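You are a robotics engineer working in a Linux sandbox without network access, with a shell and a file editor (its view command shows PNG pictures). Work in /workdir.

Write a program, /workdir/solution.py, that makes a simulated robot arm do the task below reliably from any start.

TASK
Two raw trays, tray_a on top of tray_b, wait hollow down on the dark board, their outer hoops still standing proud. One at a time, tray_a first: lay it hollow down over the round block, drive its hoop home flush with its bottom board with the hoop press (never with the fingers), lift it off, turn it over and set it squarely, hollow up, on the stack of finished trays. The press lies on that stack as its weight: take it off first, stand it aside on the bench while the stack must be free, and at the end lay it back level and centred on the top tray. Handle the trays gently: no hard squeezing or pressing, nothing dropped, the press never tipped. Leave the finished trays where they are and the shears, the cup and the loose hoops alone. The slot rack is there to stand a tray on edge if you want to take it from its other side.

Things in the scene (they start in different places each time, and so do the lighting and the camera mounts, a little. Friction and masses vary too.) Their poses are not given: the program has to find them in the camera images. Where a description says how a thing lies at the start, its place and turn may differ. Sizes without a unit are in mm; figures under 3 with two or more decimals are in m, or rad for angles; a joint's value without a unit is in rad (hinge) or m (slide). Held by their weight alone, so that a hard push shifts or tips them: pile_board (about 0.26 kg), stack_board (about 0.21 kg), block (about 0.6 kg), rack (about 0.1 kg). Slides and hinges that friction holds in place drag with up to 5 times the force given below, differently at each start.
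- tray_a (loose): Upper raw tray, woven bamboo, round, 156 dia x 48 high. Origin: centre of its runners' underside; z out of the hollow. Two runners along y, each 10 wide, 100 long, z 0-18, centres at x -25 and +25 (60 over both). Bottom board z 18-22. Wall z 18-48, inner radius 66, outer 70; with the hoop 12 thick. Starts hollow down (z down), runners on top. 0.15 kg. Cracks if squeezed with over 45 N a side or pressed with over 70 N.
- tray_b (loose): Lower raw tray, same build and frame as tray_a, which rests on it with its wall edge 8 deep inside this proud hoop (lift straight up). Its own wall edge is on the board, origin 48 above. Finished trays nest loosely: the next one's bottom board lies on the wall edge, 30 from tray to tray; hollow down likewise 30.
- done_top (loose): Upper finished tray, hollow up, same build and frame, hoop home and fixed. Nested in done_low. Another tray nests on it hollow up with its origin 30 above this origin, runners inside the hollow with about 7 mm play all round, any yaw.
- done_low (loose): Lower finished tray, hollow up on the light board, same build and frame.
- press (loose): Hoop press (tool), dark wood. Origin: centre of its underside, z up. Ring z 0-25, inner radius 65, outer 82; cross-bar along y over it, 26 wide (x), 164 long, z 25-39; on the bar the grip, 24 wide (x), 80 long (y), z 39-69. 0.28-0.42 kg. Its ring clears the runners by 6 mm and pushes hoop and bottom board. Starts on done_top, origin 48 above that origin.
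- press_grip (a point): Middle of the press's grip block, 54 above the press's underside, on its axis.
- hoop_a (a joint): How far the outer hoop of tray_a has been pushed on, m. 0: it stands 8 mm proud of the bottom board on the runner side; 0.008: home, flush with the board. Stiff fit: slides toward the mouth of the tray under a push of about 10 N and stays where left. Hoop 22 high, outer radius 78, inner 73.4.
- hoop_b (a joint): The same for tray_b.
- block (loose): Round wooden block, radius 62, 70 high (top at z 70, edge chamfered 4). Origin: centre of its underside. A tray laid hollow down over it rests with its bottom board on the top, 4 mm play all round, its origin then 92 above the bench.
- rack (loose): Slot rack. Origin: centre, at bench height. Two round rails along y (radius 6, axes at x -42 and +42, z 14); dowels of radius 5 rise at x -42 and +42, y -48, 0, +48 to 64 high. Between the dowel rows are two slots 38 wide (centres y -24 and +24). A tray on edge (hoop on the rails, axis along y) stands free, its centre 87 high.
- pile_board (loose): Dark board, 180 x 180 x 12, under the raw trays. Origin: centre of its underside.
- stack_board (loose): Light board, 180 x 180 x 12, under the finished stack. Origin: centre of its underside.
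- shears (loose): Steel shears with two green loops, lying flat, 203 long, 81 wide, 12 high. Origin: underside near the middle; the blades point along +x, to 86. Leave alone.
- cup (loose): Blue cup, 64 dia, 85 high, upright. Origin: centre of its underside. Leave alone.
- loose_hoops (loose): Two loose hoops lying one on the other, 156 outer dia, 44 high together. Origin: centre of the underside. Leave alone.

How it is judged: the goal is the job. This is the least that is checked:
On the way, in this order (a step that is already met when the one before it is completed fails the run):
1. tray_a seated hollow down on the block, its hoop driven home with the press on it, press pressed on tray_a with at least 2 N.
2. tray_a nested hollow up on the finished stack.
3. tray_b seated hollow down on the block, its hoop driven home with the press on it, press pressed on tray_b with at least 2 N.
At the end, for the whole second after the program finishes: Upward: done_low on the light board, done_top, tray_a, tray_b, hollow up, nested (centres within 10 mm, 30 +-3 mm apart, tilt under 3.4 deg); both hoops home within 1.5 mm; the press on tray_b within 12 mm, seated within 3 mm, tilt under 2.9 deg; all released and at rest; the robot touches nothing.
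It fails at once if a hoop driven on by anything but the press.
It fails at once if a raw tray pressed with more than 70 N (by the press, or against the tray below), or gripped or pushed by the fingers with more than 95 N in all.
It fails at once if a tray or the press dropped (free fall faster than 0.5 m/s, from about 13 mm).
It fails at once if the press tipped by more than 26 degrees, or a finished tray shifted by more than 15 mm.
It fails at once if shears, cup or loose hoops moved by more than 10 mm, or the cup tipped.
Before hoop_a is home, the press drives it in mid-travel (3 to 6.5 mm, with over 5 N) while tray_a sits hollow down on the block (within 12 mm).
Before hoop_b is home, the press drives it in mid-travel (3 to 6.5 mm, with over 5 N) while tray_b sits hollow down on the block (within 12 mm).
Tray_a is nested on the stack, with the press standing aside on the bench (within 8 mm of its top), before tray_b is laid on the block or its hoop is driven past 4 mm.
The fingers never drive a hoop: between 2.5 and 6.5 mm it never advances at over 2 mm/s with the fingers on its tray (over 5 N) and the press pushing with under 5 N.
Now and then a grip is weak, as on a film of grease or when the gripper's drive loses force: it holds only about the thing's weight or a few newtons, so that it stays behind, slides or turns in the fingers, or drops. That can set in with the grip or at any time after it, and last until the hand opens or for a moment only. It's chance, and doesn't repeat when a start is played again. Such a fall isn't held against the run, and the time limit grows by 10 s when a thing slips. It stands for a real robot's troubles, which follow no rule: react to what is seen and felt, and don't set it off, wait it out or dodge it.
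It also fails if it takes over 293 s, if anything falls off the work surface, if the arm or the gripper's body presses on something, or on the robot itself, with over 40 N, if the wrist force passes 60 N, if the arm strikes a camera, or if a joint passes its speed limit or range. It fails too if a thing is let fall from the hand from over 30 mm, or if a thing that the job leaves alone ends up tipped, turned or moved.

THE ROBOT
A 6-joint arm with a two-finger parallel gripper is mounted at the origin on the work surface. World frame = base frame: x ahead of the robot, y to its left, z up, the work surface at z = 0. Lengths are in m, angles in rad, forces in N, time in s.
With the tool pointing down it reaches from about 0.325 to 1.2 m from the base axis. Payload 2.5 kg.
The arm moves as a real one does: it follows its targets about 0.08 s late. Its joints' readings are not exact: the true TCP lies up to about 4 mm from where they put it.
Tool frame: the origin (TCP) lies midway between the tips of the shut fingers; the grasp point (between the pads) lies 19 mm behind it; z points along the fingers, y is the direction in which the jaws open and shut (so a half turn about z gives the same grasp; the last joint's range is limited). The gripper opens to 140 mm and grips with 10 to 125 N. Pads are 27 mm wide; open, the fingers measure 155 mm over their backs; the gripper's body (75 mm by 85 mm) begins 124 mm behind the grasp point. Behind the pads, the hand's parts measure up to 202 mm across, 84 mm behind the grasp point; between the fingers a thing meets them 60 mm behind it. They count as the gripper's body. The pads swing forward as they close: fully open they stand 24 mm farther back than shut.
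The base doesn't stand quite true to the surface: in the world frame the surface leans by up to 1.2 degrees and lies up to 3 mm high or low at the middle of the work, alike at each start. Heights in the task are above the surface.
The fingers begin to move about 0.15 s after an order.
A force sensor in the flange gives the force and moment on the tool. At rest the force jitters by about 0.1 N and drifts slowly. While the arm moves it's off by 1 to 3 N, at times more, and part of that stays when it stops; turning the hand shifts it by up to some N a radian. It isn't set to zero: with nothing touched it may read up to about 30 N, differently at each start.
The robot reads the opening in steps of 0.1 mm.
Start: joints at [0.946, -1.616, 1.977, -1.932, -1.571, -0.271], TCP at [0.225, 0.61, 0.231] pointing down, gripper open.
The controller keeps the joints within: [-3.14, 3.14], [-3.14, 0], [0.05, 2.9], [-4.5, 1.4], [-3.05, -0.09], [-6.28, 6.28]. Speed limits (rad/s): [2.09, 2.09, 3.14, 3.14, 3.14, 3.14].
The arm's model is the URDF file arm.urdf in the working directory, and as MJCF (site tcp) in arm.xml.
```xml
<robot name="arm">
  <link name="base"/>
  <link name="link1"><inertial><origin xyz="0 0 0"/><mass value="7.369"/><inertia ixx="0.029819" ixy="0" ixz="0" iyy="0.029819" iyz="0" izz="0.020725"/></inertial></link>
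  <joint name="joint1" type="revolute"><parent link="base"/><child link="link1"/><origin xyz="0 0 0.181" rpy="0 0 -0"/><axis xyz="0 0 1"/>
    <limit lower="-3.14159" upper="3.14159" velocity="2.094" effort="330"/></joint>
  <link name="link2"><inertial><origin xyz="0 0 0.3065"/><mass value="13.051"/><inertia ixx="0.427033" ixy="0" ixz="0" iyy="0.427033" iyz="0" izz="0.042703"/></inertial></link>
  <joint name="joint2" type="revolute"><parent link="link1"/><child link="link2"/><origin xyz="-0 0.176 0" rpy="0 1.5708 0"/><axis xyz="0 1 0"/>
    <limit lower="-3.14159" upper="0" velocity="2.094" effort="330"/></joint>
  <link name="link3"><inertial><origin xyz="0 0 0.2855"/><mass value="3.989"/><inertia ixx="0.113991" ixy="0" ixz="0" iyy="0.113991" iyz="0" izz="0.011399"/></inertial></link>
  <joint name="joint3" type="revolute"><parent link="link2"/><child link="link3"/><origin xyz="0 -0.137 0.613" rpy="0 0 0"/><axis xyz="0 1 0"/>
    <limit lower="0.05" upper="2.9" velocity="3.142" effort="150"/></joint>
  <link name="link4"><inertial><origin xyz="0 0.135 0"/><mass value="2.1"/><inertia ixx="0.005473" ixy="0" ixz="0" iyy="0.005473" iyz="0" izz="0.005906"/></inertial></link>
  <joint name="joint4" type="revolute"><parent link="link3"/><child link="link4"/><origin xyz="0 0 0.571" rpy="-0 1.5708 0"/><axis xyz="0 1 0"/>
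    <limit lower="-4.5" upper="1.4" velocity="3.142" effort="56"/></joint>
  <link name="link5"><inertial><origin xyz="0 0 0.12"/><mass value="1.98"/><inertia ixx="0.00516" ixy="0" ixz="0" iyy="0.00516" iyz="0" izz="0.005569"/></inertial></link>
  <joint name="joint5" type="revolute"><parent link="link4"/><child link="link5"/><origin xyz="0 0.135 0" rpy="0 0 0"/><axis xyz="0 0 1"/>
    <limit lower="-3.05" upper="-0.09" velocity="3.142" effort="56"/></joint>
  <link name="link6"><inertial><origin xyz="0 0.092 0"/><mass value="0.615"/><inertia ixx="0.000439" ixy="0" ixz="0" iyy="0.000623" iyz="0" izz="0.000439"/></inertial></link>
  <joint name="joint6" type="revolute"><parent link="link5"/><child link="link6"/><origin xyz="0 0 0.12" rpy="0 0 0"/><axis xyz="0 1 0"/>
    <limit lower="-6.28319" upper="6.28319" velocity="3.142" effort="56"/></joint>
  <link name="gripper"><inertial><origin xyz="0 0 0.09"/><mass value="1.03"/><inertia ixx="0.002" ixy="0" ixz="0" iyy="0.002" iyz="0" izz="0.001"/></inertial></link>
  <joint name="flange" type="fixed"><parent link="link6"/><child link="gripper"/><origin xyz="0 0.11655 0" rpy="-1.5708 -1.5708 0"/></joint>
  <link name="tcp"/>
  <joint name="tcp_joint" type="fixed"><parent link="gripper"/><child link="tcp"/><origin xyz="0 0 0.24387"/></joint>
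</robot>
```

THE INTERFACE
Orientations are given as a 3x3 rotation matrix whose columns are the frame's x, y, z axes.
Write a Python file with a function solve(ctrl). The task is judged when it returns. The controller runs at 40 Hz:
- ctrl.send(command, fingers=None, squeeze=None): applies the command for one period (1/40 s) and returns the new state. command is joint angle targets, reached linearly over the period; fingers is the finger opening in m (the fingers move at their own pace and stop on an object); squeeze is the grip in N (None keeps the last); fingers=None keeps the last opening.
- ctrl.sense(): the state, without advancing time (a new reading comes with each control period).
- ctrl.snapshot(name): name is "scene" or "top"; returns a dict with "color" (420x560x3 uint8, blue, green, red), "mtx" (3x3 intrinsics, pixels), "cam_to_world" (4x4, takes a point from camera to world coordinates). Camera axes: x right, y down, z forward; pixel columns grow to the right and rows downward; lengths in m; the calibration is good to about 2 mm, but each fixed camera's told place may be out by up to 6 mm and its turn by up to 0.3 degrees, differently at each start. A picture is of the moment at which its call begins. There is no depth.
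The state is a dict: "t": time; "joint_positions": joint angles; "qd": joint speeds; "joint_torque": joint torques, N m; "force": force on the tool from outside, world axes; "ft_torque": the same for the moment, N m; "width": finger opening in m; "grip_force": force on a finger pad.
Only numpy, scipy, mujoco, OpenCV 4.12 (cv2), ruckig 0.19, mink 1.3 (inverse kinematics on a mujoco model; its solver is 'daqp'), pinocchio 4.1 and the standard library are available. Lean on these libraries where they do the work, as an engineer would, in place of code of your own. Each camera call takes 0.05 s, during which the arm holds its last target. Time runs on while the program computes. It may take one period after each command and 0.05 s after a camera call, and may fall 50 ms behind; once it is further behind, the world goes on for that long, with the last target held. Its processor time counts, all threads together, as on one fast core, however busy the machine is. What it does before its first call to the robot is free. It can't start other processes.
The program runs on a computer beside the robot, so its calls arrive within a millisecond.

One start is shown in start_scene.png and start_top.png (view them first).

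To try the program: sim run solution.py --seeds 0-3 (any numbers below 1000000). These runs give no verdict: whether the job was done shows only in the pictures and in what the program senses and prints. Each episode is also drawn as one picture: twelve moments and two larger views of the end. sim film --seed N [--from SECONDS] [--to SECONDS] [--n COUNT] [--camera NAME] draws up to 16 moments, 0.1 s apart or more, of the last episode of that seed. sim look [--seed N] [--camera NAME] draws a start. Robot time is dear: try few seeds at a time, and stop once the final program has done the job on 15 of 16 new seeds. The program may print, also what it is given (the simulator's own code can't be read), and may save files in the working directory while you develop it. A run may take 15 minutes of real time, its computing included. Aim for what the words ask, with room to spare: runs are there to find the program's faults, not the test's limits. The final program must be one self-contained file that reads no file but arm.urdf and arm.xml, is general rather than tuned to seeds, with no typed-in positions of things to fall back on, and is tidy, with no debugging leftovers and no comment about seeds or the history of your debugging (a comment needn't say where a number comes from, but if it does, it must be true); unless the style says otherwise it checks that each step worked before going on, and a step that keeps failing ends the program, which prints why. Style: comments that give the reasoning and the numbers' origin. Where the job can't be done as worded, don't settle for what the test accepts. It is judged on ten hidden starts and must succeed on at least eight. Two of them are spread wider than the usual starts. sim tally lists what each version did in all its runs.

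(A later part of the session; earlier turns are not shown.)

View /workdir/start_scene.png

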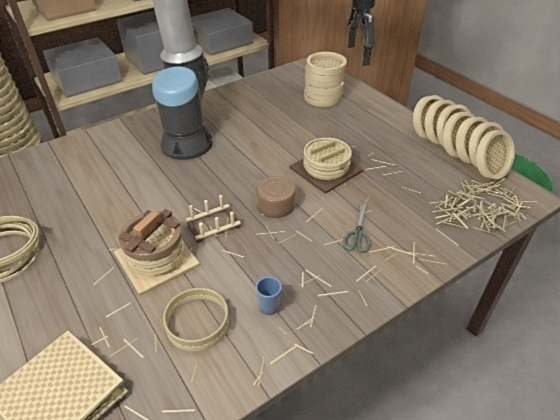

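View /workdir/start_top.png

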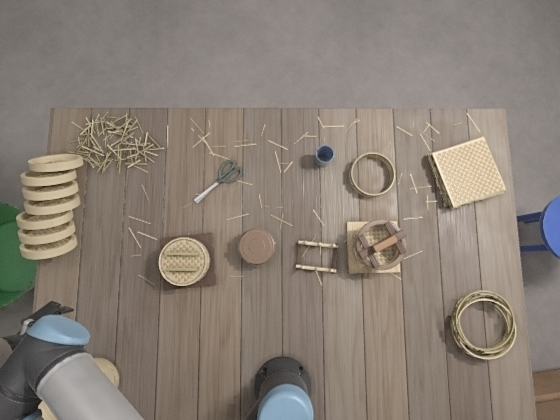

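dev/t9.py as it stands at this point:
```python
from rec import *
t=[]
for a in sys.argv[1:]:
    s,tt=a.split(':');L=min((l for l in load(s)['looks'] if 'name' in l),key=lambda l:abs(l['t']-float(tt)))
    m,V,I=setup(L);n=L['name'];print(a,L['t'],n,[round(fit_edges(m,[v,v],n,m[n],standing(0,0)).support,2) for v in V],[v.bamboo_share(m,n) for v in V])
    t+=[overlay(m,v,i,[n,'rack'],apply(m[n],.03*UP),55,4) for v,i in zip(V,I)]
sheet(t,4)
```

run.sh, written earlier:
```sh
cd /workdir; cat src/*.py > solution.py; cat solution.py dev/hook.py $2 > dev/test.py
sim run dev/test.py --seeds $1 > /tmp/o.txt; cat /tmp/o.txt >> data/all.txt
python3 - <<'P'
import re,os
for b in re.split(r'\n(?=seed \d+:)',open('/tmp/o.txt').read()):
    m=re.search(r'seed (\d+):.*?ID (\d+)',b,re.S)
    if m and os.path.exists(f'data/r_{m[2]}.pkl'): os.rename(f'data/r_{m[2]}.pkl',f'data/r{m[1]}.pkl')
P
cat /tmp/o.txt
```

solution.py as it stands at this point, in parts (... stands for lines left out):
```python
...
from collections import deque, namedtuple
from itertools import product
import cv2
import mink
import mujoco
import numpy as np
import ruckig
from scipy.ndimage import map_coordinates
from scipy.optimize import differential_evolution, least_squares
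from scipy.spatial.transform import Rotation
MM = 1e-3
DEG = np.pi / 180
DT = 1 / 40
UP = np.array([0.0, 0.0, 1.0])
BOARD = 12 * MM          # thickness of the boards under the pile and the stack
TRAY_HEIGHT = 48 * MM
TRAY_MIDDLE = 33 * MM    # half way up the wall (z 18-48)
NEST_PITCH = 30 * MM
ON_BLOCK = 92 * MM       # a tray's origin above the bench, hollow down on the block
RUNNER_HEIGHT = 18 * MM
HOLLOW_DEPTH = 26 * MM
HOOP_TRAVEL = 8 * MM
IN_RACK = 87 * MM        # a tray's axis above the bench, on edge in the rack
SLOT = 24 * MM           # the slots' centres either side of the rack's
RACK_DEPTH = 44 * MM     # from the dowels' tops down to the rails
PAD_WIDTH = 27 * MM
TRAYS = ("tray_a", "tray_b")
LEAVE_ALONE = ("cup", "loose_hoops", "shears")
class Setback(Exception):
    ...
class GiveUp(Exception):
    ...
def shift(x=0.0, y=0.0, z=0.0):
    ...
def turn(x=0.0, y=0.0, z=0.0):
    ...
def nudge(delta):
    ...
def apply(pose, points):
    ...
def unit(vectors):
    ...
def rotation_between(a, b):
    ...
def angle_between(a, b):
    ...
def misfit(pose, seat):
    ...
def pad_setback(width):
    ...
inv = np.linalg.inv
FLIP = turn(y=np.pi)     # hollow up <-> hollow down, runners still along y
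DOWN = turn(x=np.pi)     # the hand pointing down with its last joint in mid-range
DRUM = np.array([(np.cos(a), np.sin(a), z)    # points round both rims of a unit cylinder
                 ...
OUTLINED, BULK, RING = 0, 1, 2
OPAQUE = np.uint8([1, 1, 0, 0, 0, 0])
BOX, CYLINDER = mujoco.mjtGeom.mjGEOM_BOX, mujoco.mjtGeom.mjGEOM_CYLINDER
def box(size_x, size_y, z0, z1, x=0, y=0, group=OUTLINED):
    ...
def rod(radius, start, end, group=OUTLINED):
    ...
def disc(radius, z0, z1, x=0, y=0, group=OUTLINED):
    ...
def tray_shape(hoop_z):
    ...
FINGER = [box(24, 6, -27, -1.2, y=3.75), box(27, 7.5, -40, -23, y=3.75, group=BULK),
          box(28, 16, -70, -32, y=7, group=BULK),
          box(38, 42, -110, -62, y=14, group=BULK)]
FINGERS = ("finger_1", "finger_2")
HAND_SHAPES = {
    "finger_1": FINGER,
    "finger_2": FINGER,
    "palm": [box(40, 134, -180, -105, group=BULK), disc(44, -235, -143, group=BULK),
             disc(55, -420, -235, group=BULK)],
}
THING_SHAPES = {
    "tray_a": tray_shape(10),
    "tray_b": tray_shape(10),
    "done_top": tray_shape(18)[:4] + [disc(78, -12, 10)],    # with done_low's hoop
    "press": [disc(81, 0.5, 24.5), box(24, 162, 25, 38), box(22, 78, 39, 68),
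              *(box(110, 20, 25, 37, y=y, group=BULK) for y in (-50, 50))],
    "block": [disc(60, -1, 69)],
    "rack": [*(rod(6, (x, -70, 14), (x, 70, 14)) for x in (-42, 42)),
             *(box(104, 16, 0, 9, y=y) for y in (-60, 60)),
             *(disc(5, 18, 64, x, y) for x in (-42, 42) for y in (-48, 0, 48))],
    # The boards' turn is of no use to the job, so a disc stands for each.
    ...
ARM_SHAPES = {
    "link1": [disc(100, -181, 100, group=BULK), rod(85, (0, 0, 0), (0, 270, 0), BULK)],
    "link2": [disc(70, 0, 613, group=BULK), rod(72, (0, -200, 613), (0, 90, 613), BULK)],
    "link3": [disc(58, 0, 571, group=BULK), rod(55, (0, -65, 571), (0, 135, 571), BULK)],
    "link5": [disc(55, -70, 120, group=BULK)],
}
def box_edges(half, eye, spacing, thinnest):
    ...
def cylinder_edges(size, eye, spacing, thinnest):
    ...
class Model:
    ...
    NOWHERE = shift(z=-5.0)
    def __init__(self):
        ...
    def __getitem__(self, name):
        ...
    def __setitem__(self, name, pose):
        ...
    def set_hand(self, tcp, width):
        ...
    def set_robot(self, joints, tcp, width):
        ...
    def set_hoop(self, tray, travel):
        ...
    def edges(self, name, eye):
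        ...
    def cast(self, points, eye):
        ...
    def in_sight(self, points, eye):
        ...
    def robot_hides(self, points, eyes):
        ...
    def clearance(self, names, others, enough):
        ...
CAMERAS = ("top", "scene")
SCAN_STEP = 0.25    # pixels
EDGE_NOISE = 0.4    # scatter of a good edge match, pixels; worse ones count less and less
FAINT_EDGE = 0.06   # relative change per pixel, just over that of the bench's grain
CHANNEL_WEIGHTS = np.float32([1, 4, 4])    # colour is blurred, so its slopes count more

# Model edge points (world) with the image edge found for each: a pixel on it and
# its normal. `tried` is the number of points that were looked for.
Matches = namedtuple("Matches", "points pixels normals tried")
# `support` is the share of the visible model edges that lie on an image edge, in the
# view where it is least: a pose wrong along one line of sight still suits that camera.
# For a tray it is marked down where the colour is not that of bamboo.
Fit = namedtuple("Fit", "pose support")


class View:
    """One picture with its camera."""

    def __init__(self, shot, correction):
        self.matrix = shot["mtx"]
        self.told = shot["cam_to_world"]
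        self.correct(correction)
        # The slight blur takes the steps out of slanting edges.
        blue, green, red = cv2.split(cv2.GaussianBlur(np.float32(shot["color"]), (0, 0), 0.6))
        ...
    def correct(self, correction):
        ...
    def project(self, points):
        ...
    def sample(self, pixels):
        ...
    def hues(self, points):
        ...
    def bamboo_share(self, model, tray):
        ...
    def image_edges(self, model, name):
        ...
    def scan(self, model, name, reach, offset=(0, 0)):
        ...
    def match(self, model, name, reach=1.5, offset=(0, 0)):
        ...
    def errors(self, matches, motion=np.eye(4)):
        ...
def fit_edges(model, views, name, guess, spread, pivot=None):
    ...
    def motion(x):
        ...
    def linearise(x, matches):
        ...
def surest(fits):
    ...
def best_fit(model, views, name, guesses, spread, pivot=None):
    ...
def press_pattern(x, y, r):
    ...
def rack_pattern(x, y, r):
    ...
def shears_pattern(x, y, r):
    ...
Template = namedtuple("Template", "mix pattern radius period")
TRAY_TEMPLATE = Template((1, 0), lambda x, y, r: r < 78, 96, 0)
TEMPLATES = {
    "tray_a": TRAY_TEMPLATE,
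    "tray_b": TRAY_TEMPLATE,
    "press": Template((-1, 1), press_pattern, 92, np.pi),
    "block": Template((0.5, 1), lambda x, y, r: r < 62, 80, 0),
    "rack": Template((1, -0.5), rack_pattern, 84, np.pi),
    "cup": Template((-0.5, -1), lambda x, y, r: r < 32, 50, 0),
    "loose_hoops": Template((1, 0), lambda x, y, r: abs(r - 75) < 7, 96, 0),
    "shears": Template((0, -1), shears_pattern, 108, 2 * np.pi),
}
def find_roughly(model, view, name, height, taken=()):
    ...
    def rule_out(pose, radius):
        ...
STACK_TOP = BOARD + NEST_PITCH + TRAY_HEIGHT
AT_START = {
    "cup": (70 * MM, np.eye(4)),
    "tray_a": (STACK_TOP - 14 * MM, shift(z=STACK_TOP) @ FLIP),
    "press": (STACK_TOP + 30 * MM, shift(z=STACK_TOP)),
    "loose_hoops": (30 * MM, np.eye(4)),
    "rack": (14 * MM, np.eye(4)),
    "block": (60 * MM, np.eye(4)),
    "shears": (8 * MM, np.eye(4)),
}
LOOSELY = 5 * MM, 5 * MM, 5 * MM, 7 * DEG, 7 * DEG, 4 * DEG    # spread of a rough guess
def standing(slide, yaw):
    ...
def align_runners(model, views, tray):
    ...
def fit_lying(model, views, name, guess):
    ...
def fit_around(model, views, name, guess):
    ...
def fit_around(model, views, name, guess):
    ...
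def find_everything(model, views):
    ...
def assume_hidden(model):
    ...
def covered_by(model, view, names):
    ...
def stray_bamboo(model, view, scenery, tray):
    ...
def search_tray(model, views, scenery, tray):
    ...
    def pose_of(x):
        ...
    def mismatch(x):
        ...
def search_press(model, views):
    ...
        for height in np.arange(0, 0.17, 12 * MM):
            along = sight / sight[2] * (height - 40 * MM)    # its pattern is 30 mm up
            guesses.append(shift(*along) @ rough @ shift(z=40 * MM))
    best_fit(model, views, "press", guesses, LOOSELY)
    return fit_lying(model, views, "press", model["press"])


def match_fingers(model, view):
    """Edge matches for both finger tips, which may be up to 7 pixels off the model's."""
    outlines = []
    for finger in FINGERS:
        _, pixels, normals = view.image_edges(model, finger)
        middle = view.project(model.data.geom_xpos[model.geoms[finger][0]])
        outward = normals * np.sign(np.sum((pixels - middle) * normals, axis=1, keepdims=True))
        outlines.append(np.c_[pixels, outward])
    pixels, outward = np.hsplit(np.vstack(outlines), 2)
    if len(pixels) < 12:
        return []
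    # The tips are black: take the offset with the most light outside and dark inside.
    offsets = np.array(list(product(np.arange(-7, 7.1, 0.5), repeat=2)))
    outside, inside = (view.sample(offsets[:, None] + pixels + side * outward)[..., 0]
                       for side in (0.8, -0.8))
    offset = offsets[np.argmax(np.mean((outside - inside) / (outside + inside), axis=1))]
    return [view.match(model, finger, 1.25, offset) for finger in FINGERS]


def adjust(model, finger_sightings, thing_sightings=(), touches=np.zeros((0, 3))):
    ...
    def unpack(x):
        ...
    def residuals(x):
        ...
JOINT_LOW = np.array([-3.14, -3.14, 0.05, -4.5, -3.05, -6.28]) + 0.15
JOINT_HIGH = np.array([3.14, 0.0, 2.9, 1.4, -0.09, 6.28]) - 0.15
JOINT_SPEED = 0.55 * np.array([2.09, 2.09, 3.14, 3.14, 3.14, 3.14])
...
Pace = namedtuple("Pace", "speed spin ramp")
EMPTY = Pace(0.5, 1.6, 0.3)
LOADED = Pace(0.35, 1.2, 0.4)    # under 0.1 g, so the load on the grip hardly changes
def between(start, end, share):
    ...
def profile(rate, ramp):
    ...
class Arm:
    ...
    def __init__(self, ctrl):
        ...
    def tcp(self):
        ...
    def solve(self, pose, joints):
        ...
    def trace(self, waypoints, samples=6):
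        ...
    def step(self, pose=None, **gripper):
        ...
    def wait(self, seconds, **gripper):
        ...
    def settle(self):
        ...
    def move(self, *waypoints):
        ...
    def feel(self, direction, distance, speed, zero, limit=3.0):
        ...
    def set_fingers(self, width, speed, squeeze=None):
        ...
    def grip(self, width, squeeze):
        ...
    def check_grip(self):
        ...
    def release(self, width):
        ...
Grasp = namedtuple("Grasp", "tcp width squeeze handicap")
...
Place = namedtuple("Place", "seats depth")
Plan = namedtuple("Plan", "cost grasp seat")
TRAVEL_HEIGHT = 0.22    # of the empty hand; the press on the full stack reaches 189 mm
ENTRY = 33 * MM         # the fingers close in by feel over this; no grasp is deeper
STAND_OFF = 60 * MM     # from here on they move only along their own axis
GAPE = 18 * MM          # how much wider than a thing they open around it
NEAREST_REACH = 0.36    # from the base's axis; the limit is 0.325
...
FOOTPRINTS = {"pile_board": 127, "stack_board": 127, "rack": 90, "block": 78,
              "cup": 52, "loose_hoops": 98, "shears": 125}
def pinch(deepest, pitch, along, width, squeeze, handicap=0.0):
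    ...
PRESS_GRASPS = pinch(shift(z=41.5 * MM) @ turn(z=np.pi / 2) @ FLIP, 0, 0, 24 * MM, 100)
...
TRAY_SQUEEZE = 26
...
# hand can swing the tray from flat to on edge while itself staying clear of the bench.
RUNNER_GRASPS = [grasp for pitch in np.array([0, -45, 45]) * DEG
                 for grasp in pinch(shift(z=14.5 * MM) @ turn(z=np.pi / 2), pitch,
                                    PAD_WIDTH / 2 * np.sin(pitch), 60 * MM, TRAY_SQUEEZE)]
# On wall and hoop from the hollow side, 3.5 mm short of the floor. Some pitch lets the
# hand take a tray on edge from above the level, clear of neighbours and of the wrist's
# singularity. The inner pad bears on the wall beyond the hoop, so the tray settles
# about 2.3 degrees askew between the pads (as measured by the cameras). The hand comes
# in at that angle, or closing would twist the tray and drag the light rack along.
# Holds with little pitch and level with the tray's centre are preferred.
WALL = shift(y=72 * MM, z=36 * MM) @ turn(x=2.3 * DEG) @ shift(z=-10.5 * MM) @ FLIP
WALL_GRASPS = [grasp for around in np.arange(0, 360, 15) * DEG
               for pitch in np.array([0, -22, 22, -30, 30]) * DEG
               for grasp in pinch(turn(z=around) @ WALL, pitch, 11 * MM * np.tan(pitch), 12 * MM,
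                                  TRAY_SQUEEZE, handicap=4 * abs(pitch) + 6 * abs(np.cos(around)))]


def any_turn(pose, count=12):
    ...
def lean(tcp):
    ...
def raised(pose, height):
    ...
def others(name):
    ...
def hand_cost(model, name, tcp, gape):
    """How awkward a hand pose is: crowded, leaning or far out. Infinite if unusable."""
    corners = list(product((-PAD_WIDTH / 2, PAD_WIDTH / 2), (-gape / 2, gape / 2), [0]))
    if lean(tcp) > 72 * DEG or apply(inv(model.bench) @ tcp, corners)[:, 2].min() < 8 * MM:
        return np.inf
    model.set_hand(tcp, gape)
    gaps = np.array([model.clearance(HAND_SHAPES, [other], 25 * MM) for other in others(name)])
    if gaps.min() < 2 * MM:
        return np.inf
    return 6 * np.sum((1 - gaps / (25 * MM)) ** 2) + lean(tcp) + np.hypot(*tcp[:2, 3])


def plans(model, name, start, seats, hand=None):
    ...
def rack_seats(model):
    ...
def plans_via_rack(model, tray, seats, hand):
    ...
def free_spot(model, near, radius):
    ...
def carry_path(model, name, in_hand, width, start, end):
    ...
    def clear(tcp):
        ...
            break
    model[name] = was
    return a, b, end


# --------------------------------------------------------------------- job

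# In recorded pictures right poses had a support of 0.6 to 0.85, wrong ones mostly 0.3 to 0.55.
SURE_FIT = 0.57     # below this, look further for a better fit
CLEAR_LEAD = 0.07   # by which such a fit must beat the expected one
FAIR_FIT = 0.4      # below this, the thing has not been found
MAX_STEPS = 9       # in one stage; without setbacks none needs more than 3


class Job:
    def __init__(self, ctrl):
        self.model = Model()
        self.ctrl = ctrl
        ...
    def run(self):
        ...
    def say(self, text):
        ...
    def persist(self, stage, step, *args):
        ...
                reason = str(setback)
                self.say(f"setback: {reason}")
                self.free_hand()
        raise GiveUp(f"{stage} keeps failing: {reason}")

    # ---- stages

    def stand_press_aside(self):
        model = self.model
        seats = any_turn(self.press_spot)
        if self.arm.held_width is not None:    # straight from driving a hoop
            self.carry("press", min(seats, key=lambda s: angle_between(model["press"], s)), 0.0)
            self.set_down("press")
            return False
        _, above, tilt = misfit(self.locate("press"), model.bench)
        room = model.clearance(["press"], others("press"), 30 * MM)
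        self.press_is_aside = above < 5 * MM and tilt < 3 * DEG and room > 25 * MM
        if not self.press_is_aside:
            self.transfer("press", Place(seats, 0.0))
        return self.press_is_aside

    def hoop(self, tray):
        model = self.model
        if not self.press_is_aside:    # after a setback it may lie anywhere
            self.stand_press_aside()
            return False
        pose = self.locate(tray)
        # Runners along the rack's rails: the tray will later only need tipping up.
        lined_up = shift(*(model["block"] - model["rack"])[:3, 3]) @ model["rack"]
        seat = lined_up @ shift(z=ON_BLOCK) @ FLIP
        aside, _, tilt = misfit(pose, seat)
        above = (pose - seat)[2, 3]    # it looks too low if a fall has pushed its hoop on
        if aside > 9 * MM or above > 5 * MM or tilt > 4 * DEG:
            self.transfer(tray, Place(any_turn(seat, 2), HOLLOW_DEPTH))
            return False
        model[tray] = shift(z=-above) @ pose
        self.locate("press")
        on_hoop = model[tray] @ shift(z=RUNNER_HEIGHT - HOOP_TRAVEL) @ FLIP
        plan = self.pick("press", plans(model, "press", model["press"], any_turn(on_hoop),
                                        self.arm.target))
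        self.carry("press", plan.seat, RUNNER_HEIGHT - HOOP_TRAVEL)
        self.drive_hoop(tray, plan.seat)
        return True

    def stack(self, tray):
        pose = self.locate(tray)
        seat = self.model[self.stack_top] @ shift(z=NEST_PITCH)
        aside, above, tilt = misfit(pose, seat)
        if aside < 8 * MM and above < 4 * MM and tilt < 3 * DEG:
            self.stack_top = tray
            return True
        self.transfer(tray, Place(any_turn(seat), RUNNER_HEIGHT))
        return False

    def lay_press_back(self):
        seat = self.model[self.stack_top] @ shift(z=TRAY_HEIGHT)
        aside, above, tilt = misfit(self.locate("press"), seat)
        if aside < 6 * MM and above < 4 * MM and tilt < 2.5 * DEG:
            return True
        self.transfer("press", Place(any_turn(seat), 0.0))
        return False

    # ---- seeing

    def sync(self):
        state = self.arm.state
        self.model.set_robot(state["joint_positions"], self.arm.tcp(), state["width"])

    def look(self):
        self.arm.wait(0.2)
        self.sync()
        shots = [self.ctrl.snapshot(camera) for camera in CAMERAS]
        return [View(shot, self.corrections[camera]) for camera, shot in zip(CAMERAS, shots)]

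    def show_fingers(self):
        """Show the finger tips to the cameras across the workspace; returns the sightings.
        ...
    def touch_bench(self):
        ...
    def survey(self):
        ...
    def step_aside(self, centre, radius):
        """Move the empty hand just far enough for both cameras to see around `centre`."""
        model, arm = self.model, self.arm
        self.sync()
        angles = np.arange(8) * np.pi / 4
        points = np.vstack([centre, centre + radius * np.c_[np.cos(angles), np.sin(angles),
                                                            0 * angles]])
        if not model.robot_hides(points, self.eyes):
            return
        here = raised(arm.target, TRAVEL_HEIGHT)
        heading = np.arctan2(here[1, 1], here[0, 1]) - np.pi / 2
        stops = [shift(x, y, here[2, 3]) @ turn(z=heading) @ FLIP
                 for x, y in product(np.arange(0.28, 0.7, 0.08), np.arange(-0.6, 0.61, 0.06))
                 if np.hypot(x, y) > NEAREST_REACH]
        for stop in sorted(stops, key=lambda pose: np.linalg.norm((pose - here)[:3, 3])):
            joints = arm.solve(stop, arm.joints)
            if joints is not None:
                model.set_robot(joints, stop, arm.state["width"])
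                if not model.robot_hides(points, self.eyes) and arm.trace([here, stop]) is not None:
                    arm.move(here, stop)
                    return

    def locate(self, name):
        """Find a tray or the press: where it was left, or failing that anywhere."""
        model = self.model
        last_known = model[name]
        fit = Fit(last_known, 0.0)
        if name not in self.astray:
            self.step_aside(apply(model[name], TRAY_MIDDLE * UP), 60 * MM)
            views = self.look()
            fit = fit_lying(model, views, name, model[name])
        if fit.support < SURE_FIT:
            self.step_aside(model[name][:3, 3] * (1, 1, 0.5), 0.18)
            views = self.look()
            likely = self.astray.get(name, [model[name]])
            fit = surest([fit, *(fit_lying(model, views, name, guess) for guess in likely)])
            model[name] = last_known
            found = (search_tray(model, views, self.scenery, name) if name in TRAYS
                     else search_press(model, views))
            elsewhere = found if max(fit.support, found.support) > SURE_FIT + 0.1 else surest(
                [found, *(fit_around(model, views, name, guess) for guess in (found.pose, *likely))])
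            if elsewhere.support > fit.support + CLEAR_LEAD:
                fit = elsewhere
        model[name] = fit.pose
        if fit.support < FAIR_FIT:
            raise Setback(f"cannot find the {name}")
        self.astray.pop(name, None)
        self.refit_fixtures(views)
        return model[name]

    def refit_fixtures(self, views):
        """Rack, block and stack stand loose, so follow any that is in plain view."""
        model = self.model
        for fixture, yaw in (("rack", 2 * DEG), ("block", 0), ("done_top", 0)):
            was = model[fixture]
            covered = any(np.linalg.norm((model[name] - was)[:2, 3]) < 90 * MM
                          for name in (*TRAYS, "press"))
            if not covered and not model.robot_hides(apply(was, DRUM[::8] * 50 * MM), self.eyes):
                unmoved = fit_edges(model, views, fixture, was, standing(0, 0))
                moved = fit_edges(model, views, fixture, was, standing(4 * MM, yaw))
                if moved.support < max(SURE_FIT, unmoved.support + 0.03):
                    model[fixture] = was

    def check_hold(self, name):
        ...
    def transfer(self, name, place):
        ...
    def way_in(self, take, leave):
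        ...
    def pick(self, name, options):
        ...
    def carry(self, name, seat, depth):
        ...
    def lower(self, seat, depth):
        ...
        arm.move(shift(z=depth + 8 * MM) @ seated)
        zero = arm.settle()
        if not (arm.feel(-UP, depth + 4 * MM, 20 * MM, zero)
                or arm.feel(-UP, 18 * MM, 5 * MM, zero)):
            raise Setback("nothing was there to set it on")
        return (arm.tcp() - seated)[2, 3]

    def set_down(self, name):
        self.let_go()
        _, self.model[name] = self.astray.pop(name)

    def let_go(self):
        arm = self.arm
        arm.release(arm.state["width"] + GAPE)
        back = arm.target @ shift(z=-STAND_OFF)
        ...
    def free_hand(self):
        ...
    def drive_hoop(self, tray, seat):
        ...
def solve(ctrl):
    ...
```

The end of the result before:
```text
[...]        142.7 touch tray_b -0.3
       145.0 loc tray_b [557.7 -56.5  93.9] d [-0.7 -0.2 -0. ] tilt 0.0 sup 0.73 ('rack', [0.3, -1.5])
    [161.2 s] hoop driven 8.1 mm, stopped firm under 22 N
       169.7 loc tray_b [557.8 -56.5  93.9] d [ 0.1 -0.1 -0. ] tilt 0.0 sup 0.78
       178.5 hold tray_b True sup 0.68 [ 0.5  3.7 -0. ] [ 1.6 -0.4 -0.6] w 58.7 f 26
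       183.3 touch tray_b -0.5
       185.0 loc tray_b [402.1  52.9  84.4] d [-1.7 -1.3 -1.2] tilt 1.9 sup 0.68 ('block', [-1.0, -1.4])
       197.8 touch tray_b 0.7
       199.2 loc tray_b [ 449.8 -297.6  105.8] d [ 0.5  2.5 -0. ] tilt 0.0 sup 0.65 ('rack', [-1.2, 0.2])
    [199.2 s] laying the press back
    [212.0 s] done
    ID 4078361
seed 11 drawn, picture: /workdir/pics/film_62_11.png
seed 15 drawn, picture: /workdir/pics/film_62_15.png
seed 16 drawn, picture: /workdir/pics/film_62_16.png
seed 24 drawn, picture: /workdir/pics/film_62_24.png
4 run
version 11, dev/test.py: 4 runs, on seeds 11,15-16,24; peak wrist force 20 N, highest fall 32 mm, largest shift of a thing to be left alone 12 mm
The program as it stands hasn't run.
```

```bash
cd /workdir; python3 - <<'E'
def cut(a,b,new):
    global s
    i=s.index(a);j=s.index(b,i);s=s[:i]+new+s[j:]
def rep(a,b):
    global s
    assert a in s,a
    s=s.replace(a,b)
p='src/d_job.py';s=open(p).read()
rep("about 2.3 degrees","about 4.3 degrees");rep("turn(x=2.3 * DEG)","turn(x=4.3 * DEG)")
rep('''    model.set_hand(tcp, gape)
''','''    if np.hypot(*apply(tcp, -0.36 * UP)[:2]) < 0.3:    # the wrist would crowd the arm's base
        return np.inf
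    model.set_hand(tcp, gape)
''')
rep('''    return 6 * np.sum((1 - gaps''','''    # Costs are on the scale of radians of turning: a near miss outweighs any detour.
    return 6 * np.sum((1 - gaps''')
rep('''("done_top", 0)):''','''(self.stack_top, 0)):''')
rep('''for name in (*TRAYS, "press"))''','''for name in (*TRAYS, "press") if name != fixture)''')
rep('''        seat = self.model[self.stack_top] @ shift(z=TRAY_HEIGHT)
        aside, above, tilt = misfit(self.locate("press"), seat)''','''        pose = self.locate("press")
        seat = self.model[self.stack_top] @ shift(z=TRAY_HEIGHT)
        aside, above, tilt = misfit(pose, seat)''')
cut("    def locate(","    def refit_fixtures",'''    def locate(self, name):
        """Find a tray or the press: where it was left, or failing that anywhere."""
        model = self.model
        last_known = model[name]
        fit = Fit(last_known, 0.0)
        if name not in self.astray:
            self.step_aside(apply(last_known, TRAY_MIDDLE * UP), 60 * MM)
            views = self.look()
            fit = fit_lying(model, views, name, last_known)
        if fit.support < SURE_FIT:
            self.step_aside(last_known[:3, 3] * (1, 1, 0.5), 0.18)    # it may have fallen
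            views = self.look()
            fit = search(model, views, self.scenery, name, last_known,
                         self.astray.get(name, [last_known]))
        model[name] = fit.pose
        if fit.support < FAIR_FIT:
            raise Setback(f"cannot find the {name}")
        self.astray.pop(name, None)
        self.refit_fixtures(views)
        return model[name]

''')
cut("# In recorded pictures right","MAX_STEPS","")
rep("MAX_STEPS = 9       #","MAX_STEPS = 9    #")
cut("        angles = np.arange(8)","        if not model.robot_hides","        points = np.vstack([centre, centre + DRUM[::6] * (radius, radius, 0)])\n")
rep('''    def stand_press_aside(self):
''','''    def stand_press_aside(self):
        """Done when the press stands level on the bench with room around it."""
''')
rep('''    def hoop(self, tray):
''','''    def hoop(self, tray):
        """Lay the tray over the block; once it is seen seated there, drive its hoop home."""
''')
rep('''    def stack(self, tray):
''','''    def stack(self, tray):
        """Done when the tray is seen nested, that is within its 7 mm of play and level."""
''')
rep('''    def lay_press_back(self):
''','''    def lay_press_back(self):
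        """Done when the press is seen level and centred on the top tray."""
''')
rep('''    def sync(self):
''','''    def sync(self):
        """Put the model's robot where the real one is."""
''')
rep('''    def look(self):
''','''    def look(self):
        """Both cameras' views, taken once the lagging arm is at rest."""
''')
rep('''    def set_down(self, name):
''','''    def set_down(self, name):
        """Leave a thing in the seat it was carried to."""
''')
open(p,'w').write(s)
p='src/b_vision.py';s=open(p).read()
rep('''"pose support")
''','''"pose support")
# In recorded pictures right poses had a support of about 0.6 to 0.9, wrong ones mostly less.
SURE_FIT = 0.57      # below this, look further for a better fit
CLEAR_LEAD = 0.07    # by which such a fit must beat the expected one
FAIR_FIT = 0.4       # below this, the thing has not been found
''')
rep("def match_fingers(",'''def search(model, views, scenery, name, last_known, likely):
    """Find a lost tray or press. The `likely` poses win unless another is clearly better."""
    expected = surest(fit_lying(model, views, name, guess) for guess in likely)
    model[name] = last_known
    found = (search_tray(model, views, scenery, name) if name in TRAYS
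             else search_press(model, views))
    if max(expected.support, found.support) < SURE_FIT + 0.1:
        found = surest([found, *(fit_around(model, views, name, guess)
                                 for guess in (found.pose, *likely))])
    return found if found.support > expected.support + CLEAR_LEAD else expected


def match_fingers(''')
open(p,'w').write(s)
E
bash dev/run.sh 14,17,19,31 | grep -v 'hold press False\|s\] st\|s\] hooping\|hold tray_. False\|loc press.*tilt 0.0 sup 0...$\|touch press'; sim tally | tail -2; awk 'length>100' solution.py; wc -l solution.py
```

```text
seed 14: ran (189.2 s, 7.35 s of it while the program computed)
  peaks (forces smoothed over 0.04 s; joint_speed as a share of its limit): {'wrist_N': 19.47, 'joint_speed': 0.56}
  printed:
       25.2 bench [ 11.9 -13.  999.8  -5.4] ('cup', [758.0, -142.0]) ('tray_', [469.0, 391.0]) ('press', [470.0, -390.0]) ('loose', [690.0, -306.0]) ('rack', [475.0, 139.0]) ('block', [494.0, -92.0]) ('shear', [722.0, 294.0])
       39.0 loc press [ 321.1 -189.7    0.8] d [1.1 0.3 0. ] tilt 0.0 sup 0.80 ('done_top', [-1.3, -2.7])
       39.5 loc tray_a [468.7 391.5  85.1] d [ 0.   0.2 -0. ] tilt 0.0 sup 0.58
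       51.7 touch tray_a -0.3
       53.9 loc tray_a [493.1 -90.3  93.6] d [-0.   0.9 -0. ] tilt 0.0 sup 0.80
    [ 69.8 s] hoop driven 7.6 mm, stopped firm under 23 N
       77.0 loc tray_a [492.7 -90.2  93.6] d [-0.4  0.1 -0. ] tilt 0.0 sup 0.81
       90.8 touch tray_a -1.3
       92.5 loc tray_a [476.8  83.9  85.7] d [ 0.9  0.9 -0.5] tilt 0.5 sup 0.61
       102.3 hold tray_a True sup 0.74 [0.2 3.  2. ] [ 0.1  0.3 -0.6] w 10.9 f 24
       105.7 touch tray_a 0.0
       107.9 loc tray_a [ 469.8 -393.8   77.3] d [ 0.4 -0.4 -0. ] tilt 0.0 sup 0.70
       108.3 loc tray_b [468.8 391.3  55.1] d [-0.3  0.5  0. ] tilt 0.0 sup 0.67
       115.1 hold tray_b True sup 0.74 [ 0.4 -0.8 -1.8] [ 2.   1.2 -0.1] w 58.7 f 26
       120.9 touch tray_b -0.1
       123.2 loc tray_b [493.1 -90.4  93.6] d [-0.   0.9  0. ] tilt 0.0 sup 0.80
    [139.2 s] hoop driven 7.6 mm, stopped firm under 23 N
       146.5 loc tray_b [492.7 -90.2  93.6] d [-0.3  0.2 -0. ] tilt 0.0 sup 0.79
       160.2 touch tray_b -1.2
       161.9 loc tray_b [475.1  84.3  85. ] d [-0.8  1.3 -1.2] tilt 0.6 sup 0.74
       168.5 hold tray_b True sup 0.78 [-0.3  2.1 -0.1] [-0.1 -0.2  1.4] w 10.8 f 25
       174.7 touch tray_b -0.6
       176.1 loc tray_b [ 470.9 -391.8  107.3] d [ 1.5  1.6 -0. ] tilt 0.0 sup 0.64
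    [176.1 s] laying the press back
       187.6 loc press [ 470.9 -390.2  155.3] d [0.6 1.  0. ] tilt 0.0 sup 0.81 ('rack', [-1.2, 0.2])
    [187.6 s] done
    ID 4169321
seed 17: ran (231.77 s, 26.04 s of it while the program computed)
  peaks (forces smoothed over 0.04 s; joint_speed as a share of its limit): {'wrist_N': 19.72, 'joint_speed': 0.56}
  printed:
       24.9 bench [ 11.9 -13.  999.8  -5.5] ('cup', [770.0, -138.0]) ('tray_', [459.0, -377.0]) ('press', [505.0, 343.0]) ('loose', [726.0, -298.0]) ('rack', [500.0, 53.0]) ('block', [419.0, -145.0]) ('shear', [706.0, 278.0])
    [ 31.3 s] setback: the grip is weak, 7 N
       42.5 hold press True sup 0.64 [-0.1  2.2 -2.2] [ 0.2  0.8 -0.2] w 19.6 f 103
       46.9 loc press [ 241.  -268.9    0.9] d [1.1 1.  0. ] tilt 0.0 sup 0.80 ('block', [-0.4, -1.1]) ('done_top', [2.1, 0.2])
       47.3 loc tray_a [ 459.5 -376.7   94.9] d [ 0.1 -0.  -0. ] tilt 0.0 sup 0.66
    [ 52.3 s] setback: it slipped out of the fingers
       54.5 loc tray_a [ 459.8 -376.5   94.9] d [  0.4   0.1 -19.9] tilt 0.0 sup 0.00
       68.9 touch tray_a 0.0
       71.1 loc tray_a [ 416.9 -144.9   93.4] d [-0.4 -0.4 -0. ] tilt 0.0 sup 0.80
    [ 87.2 s] hoop driven 7.7 mm, stopped firm under 22 N
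       96.2 loc tray_a [ 416.8 -145.    93.4] d [-0.1 -0.1 -0. ] tilt 0.0 sup 0.84
       109.7 touch tray_a -0.7
       111.4 loc tray_a [493.2  -1.3  86.5] d [ 1.4  1.  -0.9] tilt 0.9 sup 0.68
       123.7 touch tray_a -0.3
       126.0 loc tray_a [506.3 343.5  68.1] d [-1.1  0.7  0. ] tilt 0.0 sup 0.75
       126.4 loc tray_b [ 460.4 -377.6   64.9] d [ 0.5 -0.5  0. ] tilt 0.0 sup 0.72
       137.9 touch tray_b 0.0
       140.2 loc tray_b [ 417.5 -144.9   93.4] d [-0.1 -0.  -0. ] tilt 0.0 sup 0.83
    [156.3 s] hoop driven 7.8 mm, stopped firm under 24 N
       163.5 loc tray_b [ 417.2 -145.1   93.4] d [-0.3 -0.2 -0. ] tilt 0.0 sup 0.86
       176.5 touch tray_b -1.3
       178.2 loc tray_b [501.   61.4  86.4] d [ 0.8 -1.6 -0.3] tilt 0.4 sup 0.77
       184.7 hold tray_b True sup 0.76 [-0.5 -2.4  0.3] [0.1 0.4 1.5] w 10.9 f 24
       187.3 hold tray_b True sup 0.40 [-1.7 -1.9  1.5] [-1.2  0.9 -0.3] w 10.8 f 24
       190.0 hold tray_b True sup 0.33 [-0.  -1.3 -1.5] [ 0.  -0.2  0.4] w 10.8 f 24
       193.0 hold tray_b True sup 0.43 [-2.3  0.1  3.3] [ 0.2  1.4 -0.2] w 10.8 f 24
    [197.4 s] the tray_b caught 6 mm above its place
       198.1 hold tray_b True sup 0.58 [ 0.1 -2.1 -0.4] [-3.9 -1.1 -0.2] w 10.8 f 24
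       198.9 hold tray_b True sup 0.38 [ 0.2 -3.1 -1.1] [-1.8 -0.2 -0. ] w 10.8 f 24
       201.3 hold tray_b True sup 0.37 [-0.1 -4.2 -1.7] [-2.9 -0.1 -0.4] w 10.8 f 24
    [205.0 s] the tray_b caught 16 mm above its place
       205.7 hold tray_b True sup 0.67 [ 1.  -9.2  1.5] [-11.7  -1.   -0.5] w 10.8 f 24
       206.7 hold tray_b True sup 0.36 [-2.7 -2.7  1.7] [-1.5  1.4 -0.3] w 10.8 f 24
       209.2 hold tray_b True sup 0.67 [ 0.3 -4.3  3.1] [-9.  -0.6 -1.2] w 10.8 f 24
       212.8 touch tray_b -1.3
       215.1 loc tray_b [506.3 347.5  98.1] d [0.4 3.6 0. ] tilt 0.0 sup 0.67
    [215.1 s] laying the press back
       226.1 hold press True sup 0.74 [-0.9 -2.7  0.6] [-1.   0.9  0.4] w 20.2 f 97
    [230.2 s] done
    ID 4238555
seed 19: ran (188.42 s, 8.07 s of it while the program computed)
  peaks (forces smoothed over 0.04 s; joint_speed as a share of its limit): {'wrist_N': 19.27, 'joint_speed': 0.57}
  printed:
       24.9 bench [ 11.7 -13.  999.8  -5.4] ('cup', [766.0, -142.0]) ('tray_', [492.0, 293.0]) ('press', [526.0, -313.0]) ('loose', [730.0, -278.0]) ('rack', [469.0, -86.0]) ('block', [465.0, 92.0]) ('shear', [754.0, 266.0])
       39.5 loc tray_a [491.5 294.   86.6] d [-0.5  0.6  0. ] tilt 0.0 sup 0.68
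       44.8 hold tray_a True sup 0.37 [0.9 0.4 0.4] [ 0.3 -0.5  0.2] w 58.9 f 26
       48.1 hold tray_a True sup 0.74 [-0.4  0.9 -0.2] [-3.4 -0.1 -0.3] w 58.9 f 26
       51.8 touch tray_a 1.4
       54.0 loc tray_a [463.5  93.2  90.9] d [-0.1  0.1 -0. ] tilt 0.0 sup 0.73
    [ 69.4 s] hoop driven 7.7 mm, stopped firm under 23 N
       76.5 loc press [649.9  29.6   1.9] d [-0.1 -0.4  0. ] tilt 0.0 sup 0.69 ('done_top', [-2.4, -0.1])
       77.5 loc tray_a [463.4  93.2  90.9] d [-0.1  0.  -0. ] tilt 0.0 sup 0.75
       86.4 hold tray_a True sup 0.69 [-0.3 -2.8  0.3] [-0.5 -0.  -0. ] w 58.5 f 26
       90.9 touch tray_a 0.6
       92.6 loc tray_a [465.4 -28.5  86.8] d [ 1.8 -0.1 -0.7] tilt 1.7 sup 0.71
       104.5 touch tray_a 1.3
       106.8 loc tray_a [ 522.7 -314.4   76.9] d [-0.7 -1.6 -0. ] tilt 0.0 sup 0.65
       107.2 loc tray_b [492.6 293.1  56.7] d [0.3 0.1 0. ] tilt 0.0 sup 0.78
       118.8 touch tray_b 0.1
       121.0 loc tray_b [462.3  94.2  90.9] d [-1.3  1.1 -0. ] tilt 0.0 sup 0.81
    [136.6 s] hoop driven 8.0 mm, stopped firm under 23 N
       144.7 loc tray_b [462.3  94.2  90.9] d [ 0.  0. -0.] tilt 0.0 sup 0.75
       157.8 touch tray_b -1.8
       159.4 loc tray_b [467.4 -93.3  87.5] d [-0.7  1.  -0.9] tilt 1.1 sup 0.67
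       166.3 hold tray_b True sup 0.72 [1.  1.9 1. ] [-0.8 -0.5  2. ] w 11.6 f 25
       172.6 touch tray_b -1.7
       174.8 loc tray_b [ 522.6 -313.3  106.8] d [ 0.3  0.8 -0. ] tilt 0.0 sup 0.65
    [174.8 s] laying the press back
       175.2 loc press [649.9  29.7   1.9] d [-0.2 -0.3 -0. ] tilt 0.0 sup 0.72 ('rack', [-1.2, 0.1])
    [186.8 s] done
    ID 4193358
seed 31: ran (188.16 s, 6.28 s of it while the program computed)
  peaks (forces smoothed over 0.04 s; joint_speed as a share of its limit): {'wrist_N': 19.18, 'joint_speed': 0.56}
  printed:
       24.7 bench [ 11.9 -12.7 999.8  -5.4] ('cup', [710.0, -130.0]) ('tray_', [496.0, 336.0]) ('press', [494.0, -379.0]) ('loose', [742.0, -278.0]) ('rack', [495.0, -57.0]) ('block', [456.0, 145.0]) ('shear', [730.0, 310.0])
       34.7 hold press True sup 0.89 [-1.3 -1.7  0.9] [-0.6  0.7  0.1] w 20.2 f 98
       39.2 loc press [648.9  80.8   1.3] d [-1.1  0.8  0. ] tilt 0.0 sup 0.89 ('done_top', [2.7, -0.5])
       40.3 loc tray_a [495.4 336.4  86.2] d [-0.1 -0.1 -0. ] tilt 0.0 sup 0.74
       50.5 touch tray_a 0.1
       52.8 loc tray_a [454.  146.6  90.1] d [-1.4  0.6  0. ] tilt 0.0 sup 0.76
    [ 68.3 s] hoop driven 7.8 mm, stopped firm under 23 N
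       76.5 loc tray_a [454.  146.6  90.1] d [ 0. -0.  0.] tilt 0.0 sup 0.78
       89.5 touch tray_a -1.8
       91.1 loc tray_a [496.  -65.1  88.3] d [ 1.3 -0.2  0. ] tilt 1.4 sup 0.67
       101.6 hold tray_a True sup 0.68 [-1.7  1.5 -0.4] [2.2 1.8 0.1] w 10.5 f 24
       105.3 touch tray_a -1.1
       106.8 loc tray_a [ 496.3 -379.9   77.3] d [-0.6  0.3  0. ] tilt 0.0 sup 0.62
       107.2 loc tray_b [496.3 336.   56.2] d [ 0.4 -0.   0. ] tilt 0.0 sup 0.61
       118.6 touch tray_b 0.2
       120.9 loc tray_b [454.  146.2  90.1] d [-1.4  0.2  0. ] tilt 0.0 sup 0.72
    [136.4 s] hoop driven 7.9 mm, stopped firm under 23 N
       144.6 loc tray_b [454.  146.1  90.1] d [ 0.1 -0.   0. ] tilt 0.0 sup 0.76
       153.1 hold tray_b True sup 0.69 [-0.3 -0.1  2. ] [-1.5 -0.1 -0.4] w 58.5 f 26
       157.9 touch tray_b -0.6
       159.6 loc tray_b [494.5 -62.6  88. ] d [ 0.2  2.2 -0.3] tilt 1.0 sup 0.71
       172.8 touch tray_b -1.3
       174.3 loc tray_b [ 494.3 -379.   107.3] d [-1.7  0.6 -0. ] tilt 0.0 sup 0.69 ('rack', [-1.8, -0.1])
    [174.3 s] laying the press back
    [186.6 s] done
    ID 3974560
seed 14 drawn, picture: /workdir/pics/film_66_14.png
seed 17 drawn, picture: /workdir/pics/film_66_17.png
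seed 19 drawn, picture: /workdir/pics/film_66_19.png
seed 31 drawn, picture: /workdir/pics/film_66_31.png
4 run
version 12, dev/test.py: 4 runs, on seeds 14,17,19,31; peak wrist force 20 N, highest fall 0 mm, largest shift of a thing to be left alone 2 mm
The program as it stands hasn't run.
1556 solution.py
```

```bash
cd /workdir; python3 dev/t9.py 17:187.3 17:193 17:198.1 17:205.7 17:209.2 19:44.8 14:39.5 31:107.2; wc -l src/*; grep -n '^def \|^class \|^    def ' solution.py | awk '{print $2,$3}' | sort | uniq -d
```

View /workdir/pics/z.png

```text
17:187.3 187.3417 tray_b [np.float64(0.58), np.float64(0.71)] [np.float64(1.0), np.float64(1.0)]
17:193 192.9833 tray_b [np.float64(0.63), np.float64(0.55)] [np.float64(1.0), np.float64(1.0)]
17:198.1 198.1417 tray_b [np.float64(0.57), np.float64(0.68)] [np.float64(1.0), np.float64(1.0)]
17:205.7 205.7333 tray_b [np.float64(0.75), np.float64(0.64)] [np.float64(1.0), np.float64(1.0)]
17:209.2 209.1833 tray_b [np.float64(0.71), np.float64(0.79)] [np.float64(1.0), np.float64(1.0)]
19:44.8 44.7667 tray_a [np.float64(0.67), np.float64(0.69)] [np.float64(1.0), np.float64(1.0)]
14:39.5 39.5 tray_a [np.float64(0.75), np.float64(0.58)] [np.float64(1.0), np.float64(1.0)]
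31:107.2 107.1917 tray_b [np.float64(0.88), np.float64(0.61)] [np.float64(1.0), np.float64(1.0)]
  324 src/a_model.py
  496 src/b_vision.py
  163 src/c_arm.py
  573 src/d_job.py
 1556 total
def __init__(self,
```

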